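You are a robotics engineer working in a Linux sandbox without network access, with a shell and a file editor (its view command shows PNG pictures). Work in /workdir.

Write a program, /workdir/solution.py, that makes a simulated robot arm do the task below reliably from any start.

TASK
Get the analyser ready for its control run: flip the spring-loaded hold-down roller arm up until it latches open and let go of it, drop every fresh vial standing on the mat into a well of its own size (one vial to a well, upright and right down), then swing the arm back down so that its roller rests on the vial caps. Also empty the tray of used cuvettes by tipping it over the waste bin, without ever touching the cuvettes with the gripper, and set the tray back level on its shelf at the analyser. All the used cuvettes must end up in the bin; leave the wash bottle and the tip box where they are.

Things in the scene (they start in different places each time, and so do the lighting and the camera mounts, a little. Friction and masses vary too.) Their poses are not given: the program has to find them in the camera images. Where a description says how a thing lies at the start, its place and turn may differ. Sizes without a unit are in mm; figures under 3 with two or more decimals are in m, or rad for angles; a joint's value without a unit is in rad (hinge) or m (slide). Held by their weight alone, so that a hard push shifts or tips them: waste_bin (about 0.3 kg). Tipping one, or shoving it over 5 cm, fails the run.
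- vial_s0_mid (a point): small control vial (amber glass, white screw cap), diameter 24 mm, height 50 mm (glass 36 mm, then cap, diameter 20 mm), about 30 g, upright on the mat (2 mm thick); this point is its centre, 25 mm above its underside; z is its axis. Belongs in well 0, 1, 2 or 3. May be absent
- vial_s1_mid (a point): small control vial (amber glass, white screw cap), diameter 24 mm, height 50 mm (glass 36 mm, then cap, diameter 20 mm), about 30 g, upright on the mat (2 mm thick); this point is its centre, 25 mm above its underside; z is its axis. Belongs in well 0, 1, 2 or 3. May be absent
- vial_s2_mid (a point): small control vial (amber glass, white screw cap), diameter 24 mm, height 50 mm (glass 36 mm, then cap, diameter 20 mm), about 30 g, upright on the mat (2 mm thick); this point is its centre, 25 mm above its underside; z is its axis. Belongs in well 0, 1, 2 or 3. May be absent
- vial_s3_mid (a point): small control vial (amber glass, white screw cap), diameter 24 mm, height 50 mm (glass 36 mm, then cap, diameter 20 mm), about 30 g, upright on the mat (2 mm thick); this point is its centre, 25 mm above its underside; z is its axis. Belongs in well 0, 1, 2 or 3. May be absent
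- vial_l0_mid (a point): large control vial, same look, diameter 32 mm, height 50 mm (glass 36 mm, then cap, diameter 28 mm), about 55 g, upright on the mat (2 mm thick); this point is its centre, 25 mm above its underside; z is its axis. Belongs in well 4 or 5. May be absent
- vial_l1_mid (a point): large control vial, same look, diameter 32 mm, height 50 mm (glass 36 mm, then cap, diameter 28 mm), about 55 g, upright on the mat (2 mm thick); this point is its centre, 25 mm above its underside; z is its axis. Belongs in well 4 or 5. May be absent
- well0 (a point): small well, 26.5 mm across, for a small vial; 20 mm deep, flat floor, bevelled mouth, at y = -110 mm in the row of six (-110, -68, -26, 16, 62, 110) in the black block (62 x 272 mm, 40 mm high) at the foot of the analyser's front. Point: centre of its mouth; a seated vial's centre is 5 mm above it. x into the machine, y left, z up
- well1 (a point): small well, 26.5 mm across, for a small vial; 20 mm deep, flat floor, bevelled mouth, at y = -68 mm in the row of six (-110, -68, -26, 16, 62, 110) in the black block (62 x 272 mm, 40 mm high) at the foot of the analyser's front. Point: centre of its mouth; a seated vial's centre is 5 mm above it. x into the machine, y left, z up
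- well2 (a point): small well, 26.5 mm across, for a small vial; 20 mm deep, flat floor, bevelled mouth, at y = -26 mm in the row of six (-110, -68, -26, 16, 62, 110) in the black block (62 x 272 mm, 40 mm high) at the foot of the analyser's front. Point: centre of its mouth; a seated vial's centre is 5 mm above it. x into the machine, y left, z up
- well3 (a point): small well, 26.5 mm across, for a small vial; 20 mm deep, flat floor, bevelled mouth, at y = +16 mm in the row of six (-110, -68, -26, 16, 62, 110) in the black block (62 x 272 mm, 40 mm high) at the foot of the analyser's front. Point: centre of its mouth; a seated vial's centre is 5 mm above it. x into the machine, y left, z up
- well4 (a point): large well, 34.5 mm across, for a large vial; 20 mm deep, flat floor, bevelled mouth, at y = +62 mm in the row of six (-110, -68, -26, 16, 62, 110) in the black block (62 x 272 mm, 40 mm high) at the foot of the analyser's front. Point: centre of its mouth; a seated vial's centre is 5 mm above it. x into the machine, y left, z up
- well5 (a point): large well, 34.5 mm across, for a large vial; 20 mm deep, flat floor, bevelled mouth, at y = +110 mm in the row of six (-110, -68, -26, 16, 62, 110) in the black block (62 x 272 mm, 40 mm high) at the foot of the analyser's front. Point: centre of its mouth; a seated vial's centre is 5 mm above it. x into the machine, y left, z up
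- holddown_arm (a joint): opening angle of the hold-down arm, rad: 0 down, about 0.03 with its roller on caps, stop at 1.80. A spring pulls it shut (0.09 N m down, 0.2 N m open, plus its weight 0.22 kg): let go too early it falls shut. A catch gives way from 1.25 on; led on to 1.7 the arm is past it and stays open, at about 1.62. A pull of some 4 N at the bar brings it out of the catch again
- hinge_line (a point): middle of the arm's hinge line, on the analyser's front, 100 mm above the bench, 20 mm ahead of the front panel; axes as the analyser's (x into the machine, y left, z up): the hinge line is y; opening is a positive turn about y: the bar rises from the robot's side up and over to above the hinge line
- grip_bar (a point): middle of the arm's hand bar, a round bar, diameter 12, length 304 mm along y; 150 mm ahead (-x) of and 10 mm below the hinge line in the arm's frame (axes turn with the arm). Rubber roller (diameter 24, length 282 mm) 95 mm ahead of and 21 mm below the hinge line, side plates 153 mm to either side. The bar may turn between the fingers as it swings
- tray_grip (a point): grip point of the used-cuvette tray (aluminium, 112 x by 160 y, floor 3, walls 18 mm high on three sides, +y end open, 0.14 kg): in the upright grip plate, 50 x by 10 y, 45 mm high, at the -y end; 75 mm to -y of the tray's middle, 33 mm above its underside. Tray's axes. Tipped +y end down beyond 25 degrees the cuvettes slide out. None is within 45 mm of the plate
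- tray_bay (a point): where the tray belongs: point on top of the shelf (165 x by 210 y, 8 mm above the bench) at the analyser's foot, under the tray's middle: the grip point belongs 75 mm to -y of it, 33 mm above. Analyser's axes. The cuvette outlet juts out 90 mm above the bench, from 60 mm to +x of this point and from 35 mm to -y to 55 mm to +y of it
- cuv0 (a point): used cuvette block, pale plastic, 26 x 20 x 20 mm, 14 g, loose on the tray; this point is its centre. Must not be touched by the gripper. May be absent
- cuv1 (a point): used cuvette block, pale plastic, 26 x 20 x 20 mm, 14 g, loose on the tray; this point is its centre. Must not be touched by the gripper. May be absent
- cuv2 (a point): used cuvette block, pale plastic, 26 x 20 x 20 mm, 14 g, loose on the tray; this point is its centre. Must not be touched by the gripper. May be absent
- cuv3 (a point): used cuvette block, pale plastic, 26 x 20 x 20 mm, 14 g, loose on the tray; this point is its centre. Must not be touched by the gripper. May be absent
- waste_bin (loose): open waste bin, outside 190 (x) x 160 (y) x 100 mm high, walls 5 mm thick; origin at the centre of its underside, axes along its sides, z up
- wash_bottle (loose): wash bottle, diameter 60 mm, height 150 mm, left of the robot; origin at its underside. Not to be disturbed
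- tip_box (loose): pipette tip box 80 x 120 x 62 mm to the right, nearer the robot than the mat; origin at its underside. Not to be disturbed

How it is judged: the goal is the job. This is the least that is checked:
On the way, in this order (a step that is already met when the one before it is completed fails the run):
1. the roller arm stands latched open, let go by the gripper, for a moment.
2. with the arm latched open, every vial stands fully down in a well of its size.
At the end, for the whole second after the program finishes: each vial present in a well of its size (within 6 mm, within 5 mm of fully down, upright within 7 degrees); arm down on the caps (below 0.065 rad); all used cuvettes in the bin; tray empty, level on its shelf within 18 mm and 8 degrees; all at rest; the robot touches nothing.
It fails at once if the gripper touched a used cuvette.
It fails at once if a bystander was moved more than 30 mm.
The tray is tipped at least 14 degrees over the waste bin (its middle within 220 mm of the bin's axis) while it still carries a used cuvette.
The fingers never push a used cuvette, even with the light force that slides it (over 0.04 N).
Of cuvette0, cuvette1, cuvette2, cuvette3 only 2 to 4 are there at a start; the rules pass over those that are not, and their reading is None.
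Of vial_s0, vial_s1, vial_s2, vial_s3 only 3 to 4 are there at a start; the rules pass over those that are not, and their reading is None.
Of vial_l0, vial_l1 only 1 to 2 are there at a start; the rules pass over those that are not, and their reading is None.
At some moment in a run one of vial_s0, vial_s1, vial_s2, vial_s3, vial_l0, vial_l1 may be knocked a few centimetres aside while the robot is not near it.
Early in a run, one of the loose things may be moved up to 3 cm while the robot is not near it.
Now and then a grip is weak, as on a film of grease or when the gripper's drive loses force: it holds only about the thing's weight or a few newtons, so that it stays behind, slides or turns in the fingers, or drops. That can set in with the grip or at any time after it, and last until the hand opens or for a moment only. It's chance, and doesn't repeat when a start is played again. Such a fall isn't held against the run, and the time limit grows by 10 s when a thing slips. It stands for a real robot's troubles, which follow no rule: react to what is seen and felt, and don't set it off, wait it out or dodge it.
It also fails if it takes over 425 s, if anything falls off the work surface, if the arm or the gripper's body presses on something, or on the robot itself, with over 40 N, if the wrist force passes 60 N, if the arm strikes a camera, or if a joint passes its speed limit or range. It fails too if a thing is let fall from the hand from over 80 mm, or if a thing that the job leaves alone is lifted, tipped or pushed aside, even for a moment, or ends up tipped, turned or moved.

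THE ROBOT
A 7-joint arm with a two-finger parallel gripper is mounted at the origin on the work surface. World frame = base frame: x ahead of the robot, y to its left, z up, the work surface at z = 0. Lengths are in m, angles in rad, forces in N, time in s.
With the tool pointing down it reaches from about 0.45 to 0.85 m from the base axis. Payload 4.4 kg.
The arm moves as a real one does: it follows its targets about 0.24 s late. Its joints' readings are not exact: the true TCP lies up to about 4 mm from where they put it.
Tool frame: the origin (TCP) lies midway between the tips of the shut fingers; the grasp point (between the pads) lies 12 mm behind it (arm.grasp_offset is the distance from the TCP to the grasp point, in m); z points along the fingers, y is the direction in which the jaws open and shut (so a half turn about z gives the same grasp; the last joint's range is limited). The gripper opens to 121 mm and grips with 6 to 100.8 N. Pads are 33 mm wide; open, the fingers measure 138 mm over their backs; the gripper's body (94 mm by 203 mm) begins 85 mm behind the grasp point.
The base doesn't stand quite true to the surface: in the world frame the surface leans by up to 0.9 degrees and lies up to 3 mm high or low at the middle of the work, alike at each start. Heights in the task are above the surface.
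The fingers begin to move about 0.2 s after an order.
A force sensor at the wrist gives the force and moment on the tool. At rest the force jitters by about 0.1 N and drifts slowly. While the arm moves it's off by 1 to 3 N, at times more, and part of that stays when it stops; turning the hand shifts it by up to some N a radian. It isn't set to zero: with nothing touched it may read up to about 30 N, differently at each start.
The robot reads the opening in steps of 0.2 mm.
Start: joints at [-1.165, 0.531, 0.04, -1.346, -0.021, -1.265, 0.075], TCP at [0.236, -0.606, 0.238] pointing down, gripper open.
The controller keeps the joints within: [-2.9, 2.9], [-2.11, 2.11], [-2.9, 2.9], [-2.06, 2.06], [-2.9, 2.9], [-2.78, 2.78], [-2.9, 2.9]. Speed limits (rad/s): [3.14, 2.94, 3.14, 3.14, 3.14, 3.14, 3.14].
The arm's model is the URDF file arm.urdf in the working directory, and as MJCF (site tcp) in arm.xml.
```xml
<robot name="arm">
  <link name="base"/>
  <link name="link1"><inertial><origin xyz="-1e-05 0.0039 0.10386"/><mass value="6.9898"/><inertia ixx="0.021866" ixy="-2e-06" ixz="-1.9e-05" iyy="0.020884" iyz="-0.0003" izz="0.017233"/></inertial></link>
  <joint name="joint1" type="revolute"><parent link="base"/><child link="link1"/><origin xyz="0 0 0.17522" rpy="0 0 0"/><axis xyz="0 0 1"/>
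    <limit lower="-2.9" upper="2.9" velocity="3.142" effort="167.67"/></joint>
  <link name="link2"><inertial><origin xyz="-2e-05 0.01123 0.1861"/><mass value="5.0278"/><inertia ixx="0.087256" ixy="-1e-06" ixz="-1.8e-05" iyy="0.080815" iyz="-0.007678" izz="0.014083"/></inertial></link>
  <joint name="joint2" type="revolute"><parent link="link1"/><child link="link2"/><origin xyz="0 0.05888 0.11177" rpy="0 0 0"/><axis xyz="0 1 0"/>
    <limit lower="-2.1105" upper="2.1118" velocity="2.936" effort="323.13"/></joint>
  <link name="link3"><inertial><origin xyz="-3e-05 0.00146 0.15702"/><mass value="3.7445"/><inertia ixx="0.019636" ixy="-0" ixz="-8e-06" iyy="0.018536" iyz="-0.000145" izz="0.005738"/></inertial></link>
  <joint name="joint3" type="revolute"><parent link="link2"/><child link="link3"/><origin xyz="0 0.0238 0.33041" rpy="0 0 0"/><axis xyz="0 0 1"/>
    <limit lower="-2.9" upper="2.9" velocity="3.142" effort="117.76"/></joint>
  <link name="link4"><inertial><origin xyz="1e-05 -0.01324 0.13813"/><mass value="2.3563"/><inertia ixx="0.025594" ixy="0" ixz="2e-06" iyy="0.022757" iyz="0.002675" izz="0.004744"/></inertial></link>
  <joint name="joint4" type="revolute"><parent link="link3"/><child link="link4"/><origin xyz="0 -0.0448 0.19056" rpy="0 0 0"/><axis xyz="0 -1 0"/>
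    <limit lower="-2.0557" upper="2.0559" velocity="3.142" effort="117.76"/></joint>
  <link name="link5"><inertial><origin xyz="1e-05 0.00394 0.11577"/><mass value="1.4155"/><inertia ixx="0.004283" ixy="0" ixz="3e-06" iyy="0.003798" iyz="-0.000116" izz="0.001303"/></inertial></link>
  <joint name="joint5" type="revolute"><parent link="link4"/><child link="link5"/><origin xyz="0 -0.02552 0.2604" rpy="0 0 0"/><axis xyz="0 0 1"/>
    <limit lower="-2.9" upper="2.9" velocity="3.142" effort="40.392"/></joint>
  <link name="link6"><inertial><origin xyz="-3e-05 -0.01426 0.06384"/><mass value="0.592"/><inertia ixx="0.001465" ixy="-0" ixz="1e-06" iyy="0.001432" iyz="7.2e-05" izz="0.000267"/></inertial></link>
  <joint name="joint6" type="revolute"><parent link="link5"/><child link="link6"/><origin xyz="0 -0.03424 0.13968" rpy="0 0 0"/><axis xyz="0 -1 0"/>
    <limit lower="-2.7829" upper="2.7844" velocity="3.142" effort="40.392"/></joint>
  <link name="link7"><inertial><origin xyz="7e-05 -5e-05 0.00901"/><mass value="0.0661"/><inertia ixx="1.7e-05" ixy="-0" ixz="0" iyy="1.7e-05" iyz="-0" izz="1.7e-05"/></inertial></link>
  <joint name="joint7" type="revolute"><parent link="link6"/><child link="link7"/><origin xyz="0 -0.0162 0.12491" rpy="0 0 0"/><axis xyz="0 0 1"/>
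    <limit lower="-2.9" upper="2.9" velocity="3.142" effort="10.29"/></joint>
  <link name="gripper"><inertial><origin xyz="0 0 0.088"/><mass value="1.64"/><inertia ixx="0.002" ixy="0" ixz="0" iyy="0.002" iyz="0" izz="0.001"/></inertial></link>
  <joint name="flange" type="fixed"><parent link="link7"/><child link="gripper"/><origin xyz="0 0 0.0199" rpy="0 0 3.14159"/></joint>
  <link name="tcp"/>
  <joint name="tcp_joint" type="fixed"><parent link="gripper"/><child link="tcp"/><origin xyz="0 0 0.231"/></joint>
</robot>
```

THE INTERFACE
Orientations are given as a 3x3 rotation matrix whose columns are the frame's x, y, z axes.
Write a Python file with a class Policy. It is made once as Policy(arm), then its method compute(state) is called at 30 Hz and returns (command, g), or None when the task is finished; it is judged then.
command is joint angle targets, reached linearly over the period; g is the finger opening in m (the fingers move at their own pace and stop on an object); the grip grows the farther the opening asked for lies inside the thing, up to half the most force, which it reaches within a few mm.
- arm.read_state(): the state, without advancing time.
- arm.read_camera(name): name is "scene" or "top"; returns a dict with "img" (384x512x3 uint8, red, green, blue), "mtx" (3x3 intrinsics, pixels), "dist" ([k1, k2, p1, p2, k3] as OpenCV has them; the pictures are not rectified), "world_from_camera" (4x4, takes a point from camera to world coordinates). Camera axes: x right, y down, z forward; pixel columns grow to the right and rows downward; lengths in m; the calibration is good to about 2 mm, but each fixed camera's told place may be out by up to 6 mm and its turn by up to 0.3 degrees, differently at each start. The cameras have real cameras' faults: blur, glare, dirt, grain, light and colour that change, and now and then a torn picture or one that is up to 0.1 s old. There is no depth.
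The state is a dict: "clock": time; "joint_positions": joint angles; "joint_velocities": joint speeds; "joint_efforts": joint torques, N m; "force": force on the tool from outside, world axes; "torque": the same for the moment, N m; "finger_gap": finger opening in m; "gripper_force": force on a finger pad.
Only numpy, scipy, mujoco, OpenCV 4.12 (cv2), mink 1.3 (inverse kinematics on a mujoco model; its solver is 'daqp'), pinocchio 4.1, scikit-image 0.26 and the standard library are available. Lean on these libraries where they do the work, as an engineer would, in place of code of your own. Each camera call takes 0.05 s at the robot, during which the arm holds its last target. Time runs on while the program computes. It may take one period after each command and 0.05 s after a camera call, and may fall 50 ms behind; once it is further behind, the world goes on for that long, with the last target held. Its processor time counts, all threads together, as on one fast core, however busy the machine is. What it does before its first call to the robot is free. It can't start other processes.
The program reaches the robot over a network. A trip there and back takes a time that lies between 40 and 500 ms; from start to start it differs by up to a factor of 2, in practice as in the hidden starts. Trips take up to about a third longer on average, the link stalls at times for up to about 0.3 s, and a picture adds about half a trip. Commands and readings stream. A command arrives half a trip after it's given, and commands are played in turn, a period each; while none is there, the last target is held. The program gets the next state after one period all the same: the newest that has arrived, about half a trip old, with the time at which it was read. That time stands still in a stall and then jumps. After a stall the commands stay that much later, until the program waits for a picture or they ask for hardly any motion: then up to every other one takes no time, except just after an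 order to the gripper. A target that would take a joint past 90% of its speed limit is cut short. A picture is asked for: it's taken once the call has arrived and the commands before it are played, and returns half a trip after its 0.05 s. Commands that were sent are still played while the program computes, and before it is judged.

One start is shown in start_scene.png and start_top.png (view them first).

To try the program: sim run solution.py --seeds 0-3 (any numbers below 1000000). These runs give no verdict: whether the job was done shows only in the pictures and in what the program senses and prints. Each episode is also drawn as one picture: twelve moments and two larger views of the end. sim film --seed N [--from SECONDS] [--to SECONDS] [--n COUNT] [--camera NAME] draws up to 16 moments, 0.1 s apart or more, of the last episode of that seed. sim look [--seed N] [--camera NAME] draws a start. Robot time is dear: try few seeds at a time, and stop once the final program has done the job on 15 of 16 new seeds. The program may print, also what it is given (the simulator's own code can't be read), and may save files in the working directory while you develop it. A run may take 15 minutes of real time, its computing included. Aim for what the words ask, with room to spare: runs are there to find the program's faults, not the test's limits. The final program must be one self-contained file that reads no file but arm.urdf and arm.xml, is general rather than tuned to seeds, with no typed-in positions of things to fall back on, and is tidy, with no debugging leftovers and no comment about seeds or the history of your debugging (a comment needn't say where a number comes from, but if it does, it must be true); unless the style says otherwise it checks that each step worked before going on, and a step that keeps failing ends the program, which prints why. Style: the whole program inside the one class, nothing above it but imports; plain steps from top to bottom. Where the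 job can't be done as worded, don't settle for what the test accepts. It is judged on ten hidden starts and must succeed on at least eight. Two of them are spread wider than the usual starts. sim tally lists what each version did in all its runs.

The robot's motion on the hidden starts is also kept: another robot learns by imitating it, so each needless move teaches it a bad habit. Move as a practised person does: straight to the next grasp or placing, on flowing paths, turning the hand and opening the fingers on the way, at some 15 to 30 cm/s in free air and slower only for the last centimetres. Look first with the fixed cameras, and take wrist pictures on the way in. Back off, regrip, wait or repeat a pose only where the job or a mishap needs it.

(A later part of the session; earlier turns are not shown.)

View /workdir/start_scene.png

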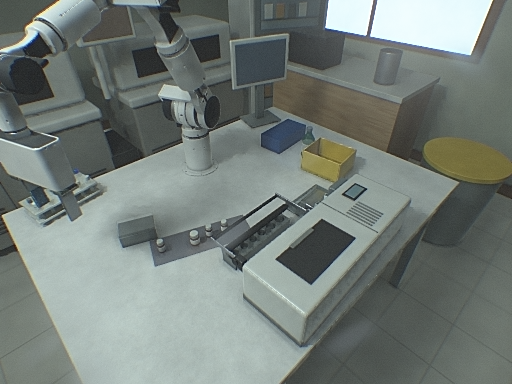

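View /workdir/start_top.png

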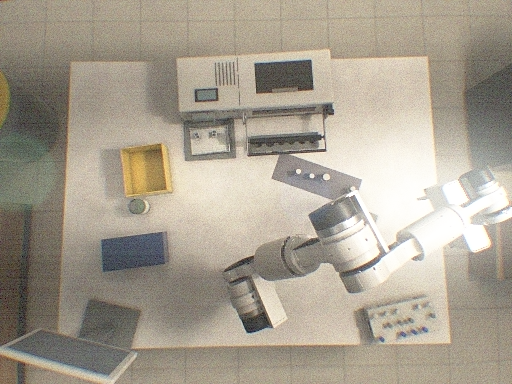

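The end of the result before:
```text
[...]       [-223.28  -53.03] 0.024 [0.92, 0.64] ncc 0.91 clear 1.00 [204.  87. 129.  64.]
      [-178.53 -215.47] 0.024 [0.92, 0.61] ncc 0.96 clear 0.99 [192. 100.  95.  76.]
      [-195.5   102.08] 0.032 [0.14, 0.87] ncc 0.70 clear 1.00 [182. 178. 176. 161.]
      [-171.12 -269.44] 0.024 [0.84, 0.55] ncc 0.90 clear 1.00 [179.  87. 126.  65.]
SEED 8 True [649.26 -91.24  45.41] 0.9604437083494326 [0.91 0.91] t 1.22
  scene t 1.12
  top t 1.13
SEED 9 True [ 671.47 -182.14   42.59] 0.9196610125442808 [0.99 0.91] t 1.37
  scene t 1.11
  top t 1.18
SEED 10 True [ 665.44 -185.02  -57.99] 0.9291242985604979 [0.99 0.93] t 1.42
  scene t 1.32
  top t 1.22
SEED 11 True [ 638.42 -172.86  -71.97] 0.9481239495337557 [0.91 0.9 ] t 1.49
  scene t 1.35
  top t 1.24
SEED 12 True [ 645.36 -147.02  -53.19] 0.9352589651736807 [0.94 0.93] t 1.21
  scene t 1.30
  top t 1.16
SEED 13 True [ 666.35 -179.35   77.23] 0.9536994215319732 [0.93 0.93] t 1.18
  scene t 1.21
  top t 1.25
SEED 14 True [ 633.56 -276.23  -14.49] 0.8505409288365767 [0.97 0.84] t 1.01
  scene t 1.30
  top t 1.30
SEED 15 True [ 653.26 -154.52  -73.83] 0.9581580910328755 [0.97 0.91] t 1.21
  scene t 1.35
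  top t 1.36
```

```bash
cd /workdir/dev; cat > t2.py <<'E'
src=open('head.py').read()+open('see.py').read()+"\n    def job(s): yield\n"
from off import *
from scipy.optimize import least_squares
P=policy(src); out={}
def disc(p,w,xy):
    a=np.linspace(0,2*np.pi,24,endpoint=False); c=np.c_[np.cos(a),np.sin(a),0*a]; t=np.c_[-np.sin(a),np.cos(a),0*a]; v=np.r_[xy,.012]
    pts=lambda v:np.r_[v[:2],.052]+c*v[2]
    for r in (1.5,1.25,1):
        px,n,wt=p.find_edges(w,pts(v),t,-np.ones(24),r)
        o=least_squares(lambda v:((p.project(w,pts(v))-px)*n).sum(1)*wt/.2,v,loss='cauchy',x_scale=.001); v=o.x
    return v,(wt>.5).mean()
acc={}; D=[]
for s in range(16):
    p,v=start(P,s); p.find_analyser(v)
    d=pickle.load(open('/workdir/data/s%d.pkl'%s,'rb'))
    for w in v: w['img']=np.mean([x['img'] for x in d[w['name']]],0).astype(np.float32); w['grey']=w['img']@np.float32([.25,.5,.25])
    for f in p.find_vials(v[1]):
        if f['ncc']<.76 or f['score']<.85 or f['clear']<.95: continue
        a,q=disc(p,v[1],f['middle'][:2]); b,q2=disc(p,v[0],a[:2]); big=a[2]>.012
        mid=np.r_[a[:2],0]; vis=p.visible(v[0],mid+np.array([[0,0,z] for z in (0,.02,.04,.06)])).all()
        print(s,a*1e3,(a[:2]-f['middle'][:2])*1e3,(b-a)*1e3,q,round(q2,2),vis); D.append(np.r_[s,a,b-a,q2])
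        if not vis: continue
        for w in v:
            r=w['place']-mid; r/=np.linalg.norm(r); e1=np.cross([0,0,1],r); e1/=np.linalg.norm(e1); e2=np.cross(r,e1)
            A,B=np.meshgrid(np.arange(-.03,.03,.0002),np.arange(.04,-.04,-.0002)); m=np.r_[(a if w is v[1] else b)[:2],.027]
            im=p.sample(w['img'],p.project(w,m+A[...,None]*e1+B[...,None]*e2)); sh=p.draw_vial(w,m,np.array([0,0,1.]),.032 if big else .024,np.round(p.project(w,m))-15,30)
            col=np.float32([[1,1,1],[.5,.5,.5],[.5,.5,.5],[.3,.25,.2]]); dr=sh@col+.42*(1-sh.sum(2,keepdims=True))
            dr=p.sample(dr,p.project(w,m+A[...,None]*e1+B[...,None]*e2)-(np.round(p.project(w,m))-15))
            acc.setdefault((w['name'],big),[]).append(np.vstack([im/np.percentile(im,97,axis=(0,1)),dr])*230)
save('m',np.hstack([np.mean(acc[k],0) for k in sorted(acc)])); D=np.array(D); print(np.median(D[D[:,7]>.8][:,4:7],0)*1e3,D[D[:,7]>.8][:,4:7].std(0)*1e3); np.save('dev/vials.npy',D)
E
OMP_NUM_THREADS=1 python t2.py
```

View /workdir/pics/m.png

```text
0 [-184.28  -18.28   13.6 ] [-0.07  0.06] [-1.5  -0.65  1.76] 0.9166666666666666 0.58 False
0 [-197.39   35.36    8.88] [ 0.16 -0.44] [-1.21 -1.65  0.76] 1.0 1.0 False
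0 [-199.5   -70.42    9.51] [-0.51 -0.07] [-2.46 -1.08 -0.3 ] 1.0 1.0 False
0 [-178.59 -181.94    9.34] [-0.42  0.24] [-2.69 -1.14  0.15] 1.0 1.0 True
0 [-188.4  -126.94    9.67] [-0.37  1.02] [-0.59 -2.66  3.38] 1.0 0.58 False
0 [-189.29 -237.2    13.85] [-0.67  0.74] [-2.7  -1.9  -0.05] 1.0 1.0 True
1 [-262.4     2.86    9.31] [ 0.43 -0.25] [-3.91  0.37 -0.07] 1.0 1.0 True
2 [-214.38    9.6     9.68] [-0.25 -0.17] [-1.67 -0.8  -0.66] 1.0 1.0 False
2 [-197.57  123.05   13.62] [ 0.07 -0.53] [ 0.69 -0.34 -0.87] 1.0 0.54 False
2 [-224.44  -98.68    9.73] [-0.46  0.39] [-3.21 -0.71 -0.37] 1.0 1.0 False
2 [-215.66  -44.64    9.35] [-0.01 -0.42] [-2.42 -0.07  0.25] 1.0 1.0 False
3 [-202.11   61.3     9.37] [ 0.02 -0.59] [-0.96 -1.12  0.11] 1.0 1.0 False
3 [-188.92  116.49   13.23] [ 0.29 -0.18] [-2.16  0.22 -0.22] 1.0 0.88 False
3 [-193.29    5.54    9.34] [-0.44 -0.44] [1.49 1.06 2.24] 1.0 0.83 False
3 [-201.78 -103.15    9.21] [-0.54 -0.38] [-2.85 -0.09  0.55] 1.0 1.0 False
3 [-200.76  -43.18   13.38] [-3.06  2.48] [-2.69 -0.41 -0.08] 1.0 1.0 False
4 [-212.13  -31.32    9.34] [0.45 0.2 ] [-1.05 -3.62 -0.85] 1.0 1.0 False
4 [-233.76 -139.82    9.23] [0.56 0.23] [-1.02 -2.52 -0.51] 1.0 1.0 True
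5 [-250.17    6.54   13.5 ] [ 0.17 -0.28] [-2.44 -0.83 -0.93] 1.0 0.92 True
5 [-248.91   62.4     9.33] [ 0.3  -0.72] [1.51 0.28 0.92] 1.0 0.79 True
5 [-230.86 -105.71    9.3 ] [-0.02 -0.24] [-2.75 -1.08 -0.38] 1.0 1.0 False
5 [-230.41  -51.32    9.37] [-0.21  0.02] [-3.79 -0.43  0.09] 1.0 1.0 False
6 [-191.29 -236.29   13.52] [-1.99  3.35] [-0.77 -1.55  0.09] 1.0 1.0 True
6 [-156.92 -289.26   13.8 ] [-0.19  0.78] [-1.11 -1.33  0.45] 1.0 1.0 True
6 [-215.28 -130.44    9.16] [ 0.75 -0.15] [-0.4  -1.51 -0.81] 1.0 1.0 True
6 [-221.97  -79.42    9.33] [ 0.77 -0.05] [-0.69 -2.15 -0.72] 1.0 0.92 False
6 [-158.32 -344.28   10.03] [-0.39  1.15] [-1.13 -1.1   0.09] 1.0 1.0 True
6 [-201.94 -187.55    9.05] [0.28 0.42] [-1.05 -1.33 -0.03] 1.0 1.0 True
7 [-178.69 -215.64    9.57] [-0.16 -0.17] [-5.58 -1.43  0.45] 1.0 1.0 True
7 [-233.94   -3.51   13.41] [ 0.45 -0.59] [-5.59 -0.54 -0.55] 1.0 1.0 False
7 [-223.28  -53.62    9.15] [-0.09 -0.59] [-5.88 -0.29  0.46] 1.0 1.0 False
7 [-220.39 -109.09    9.4 ] [-0.13 -0.13] [-3.71 -1.24  0.36] 1.0 1.0 False
8 [-237.03 -149.41    9.13] [0.29 0.16] [-0.35 -2.15  0.2 ] 1.0 0.79 True
8 [-206.9  -101.87    9.61] [ 0.39 -0.05] [ 0.02 -2.65 -1.58] 1.0 0.75 False
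9 [-248.6   -50.01   13.96] [-0.1   0.29] [-2.95 -0.53 -0.38] 1.0 1.0 True
10 [-195.75 -270.18    9.6 ] [-0.57  0.28] [-1.74 -1.   -0.09] 1.0 1.0 True
10 [-192.28 -103.13   13.48] [0.17 0.21] [-2.76 -0.66 -0.91] 1.0 0.71 False
10 [-203.76  -45.71    9.46] [-0.08 -0.09] [-1.46 -0.1  -0.56] 1.0 1.0 False
10 [-188.36    9.91    9.44] [-0.18  0.03] [-0.8   2.28  1.48] 1.0 0.58 False
10 [-194.16 -211.26   13.48] [-0.2   0.45] [-1.87 -0.89 -0.02] 1.0 1.0 True
12 [-221.12  -84.64   13.75] [ 0.18 -0.2 ] [-3.37 -1.79  0.69] 1.0 0.96 False
12 [-214.16 -137.09    9.64] [0.06 0.12] [-3.84 -2.79  0.81] 1.0 0.92 True
12 [-222.32   26.58   13.13] [ 0.24 -0.22] [-3.05 -1.33  1.14] 1.0 1.0 False
12 [-220.65   78.6     9.15] [0.53 0.25] [-2.08 -1.51  1.24] 1.0 1.0 False
12 [-227.8   -28.75    9.77] [-0.07 -0.24] [-2.   -1.51  0.13] 1.0 1.0 False
13 [-197.14  101.48    9.32] [ 0.2  -0.48] [-1.74 -0.64 -0.56] 1.0 1.0 False
13 [-191.43   40.81    9.31] [-0.15 -0.5 ] [0.06 0.17 1.97] 1.0 0.79 False
13 [-221.9  -122.19   13.44] [-1.9   3.06] [-3.96 -0.44  0.14] 1.0 1.0 True
13 [-193.88  148.64    9.35] [ 0.14 -0.7 ] [1.91 3.39 3.66] 1.0 0.71 False
14 [-242.25   54.81    9.22] [ 0.11 -0.36] [-3.43  0.02  0.59] 1.0 0.88 True
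15 [-240.44   30.13   13.58] [ 0.56 -0.03] [-2.67 -0.27  0.04] 1.0 1.0 True
15 [-253.59  -81.81    9.48] [ 0.17 -0.03] [-0.14 -1.3  -2.67] 1.0 0.96 True
15 [-213.4    82.98    9.03] [0.58 0.17] [-2.76  0.13  0.54] 1.0 1.0 False
[-2.44 -1.08  0.04] [1.46 0.87 0.74]
```

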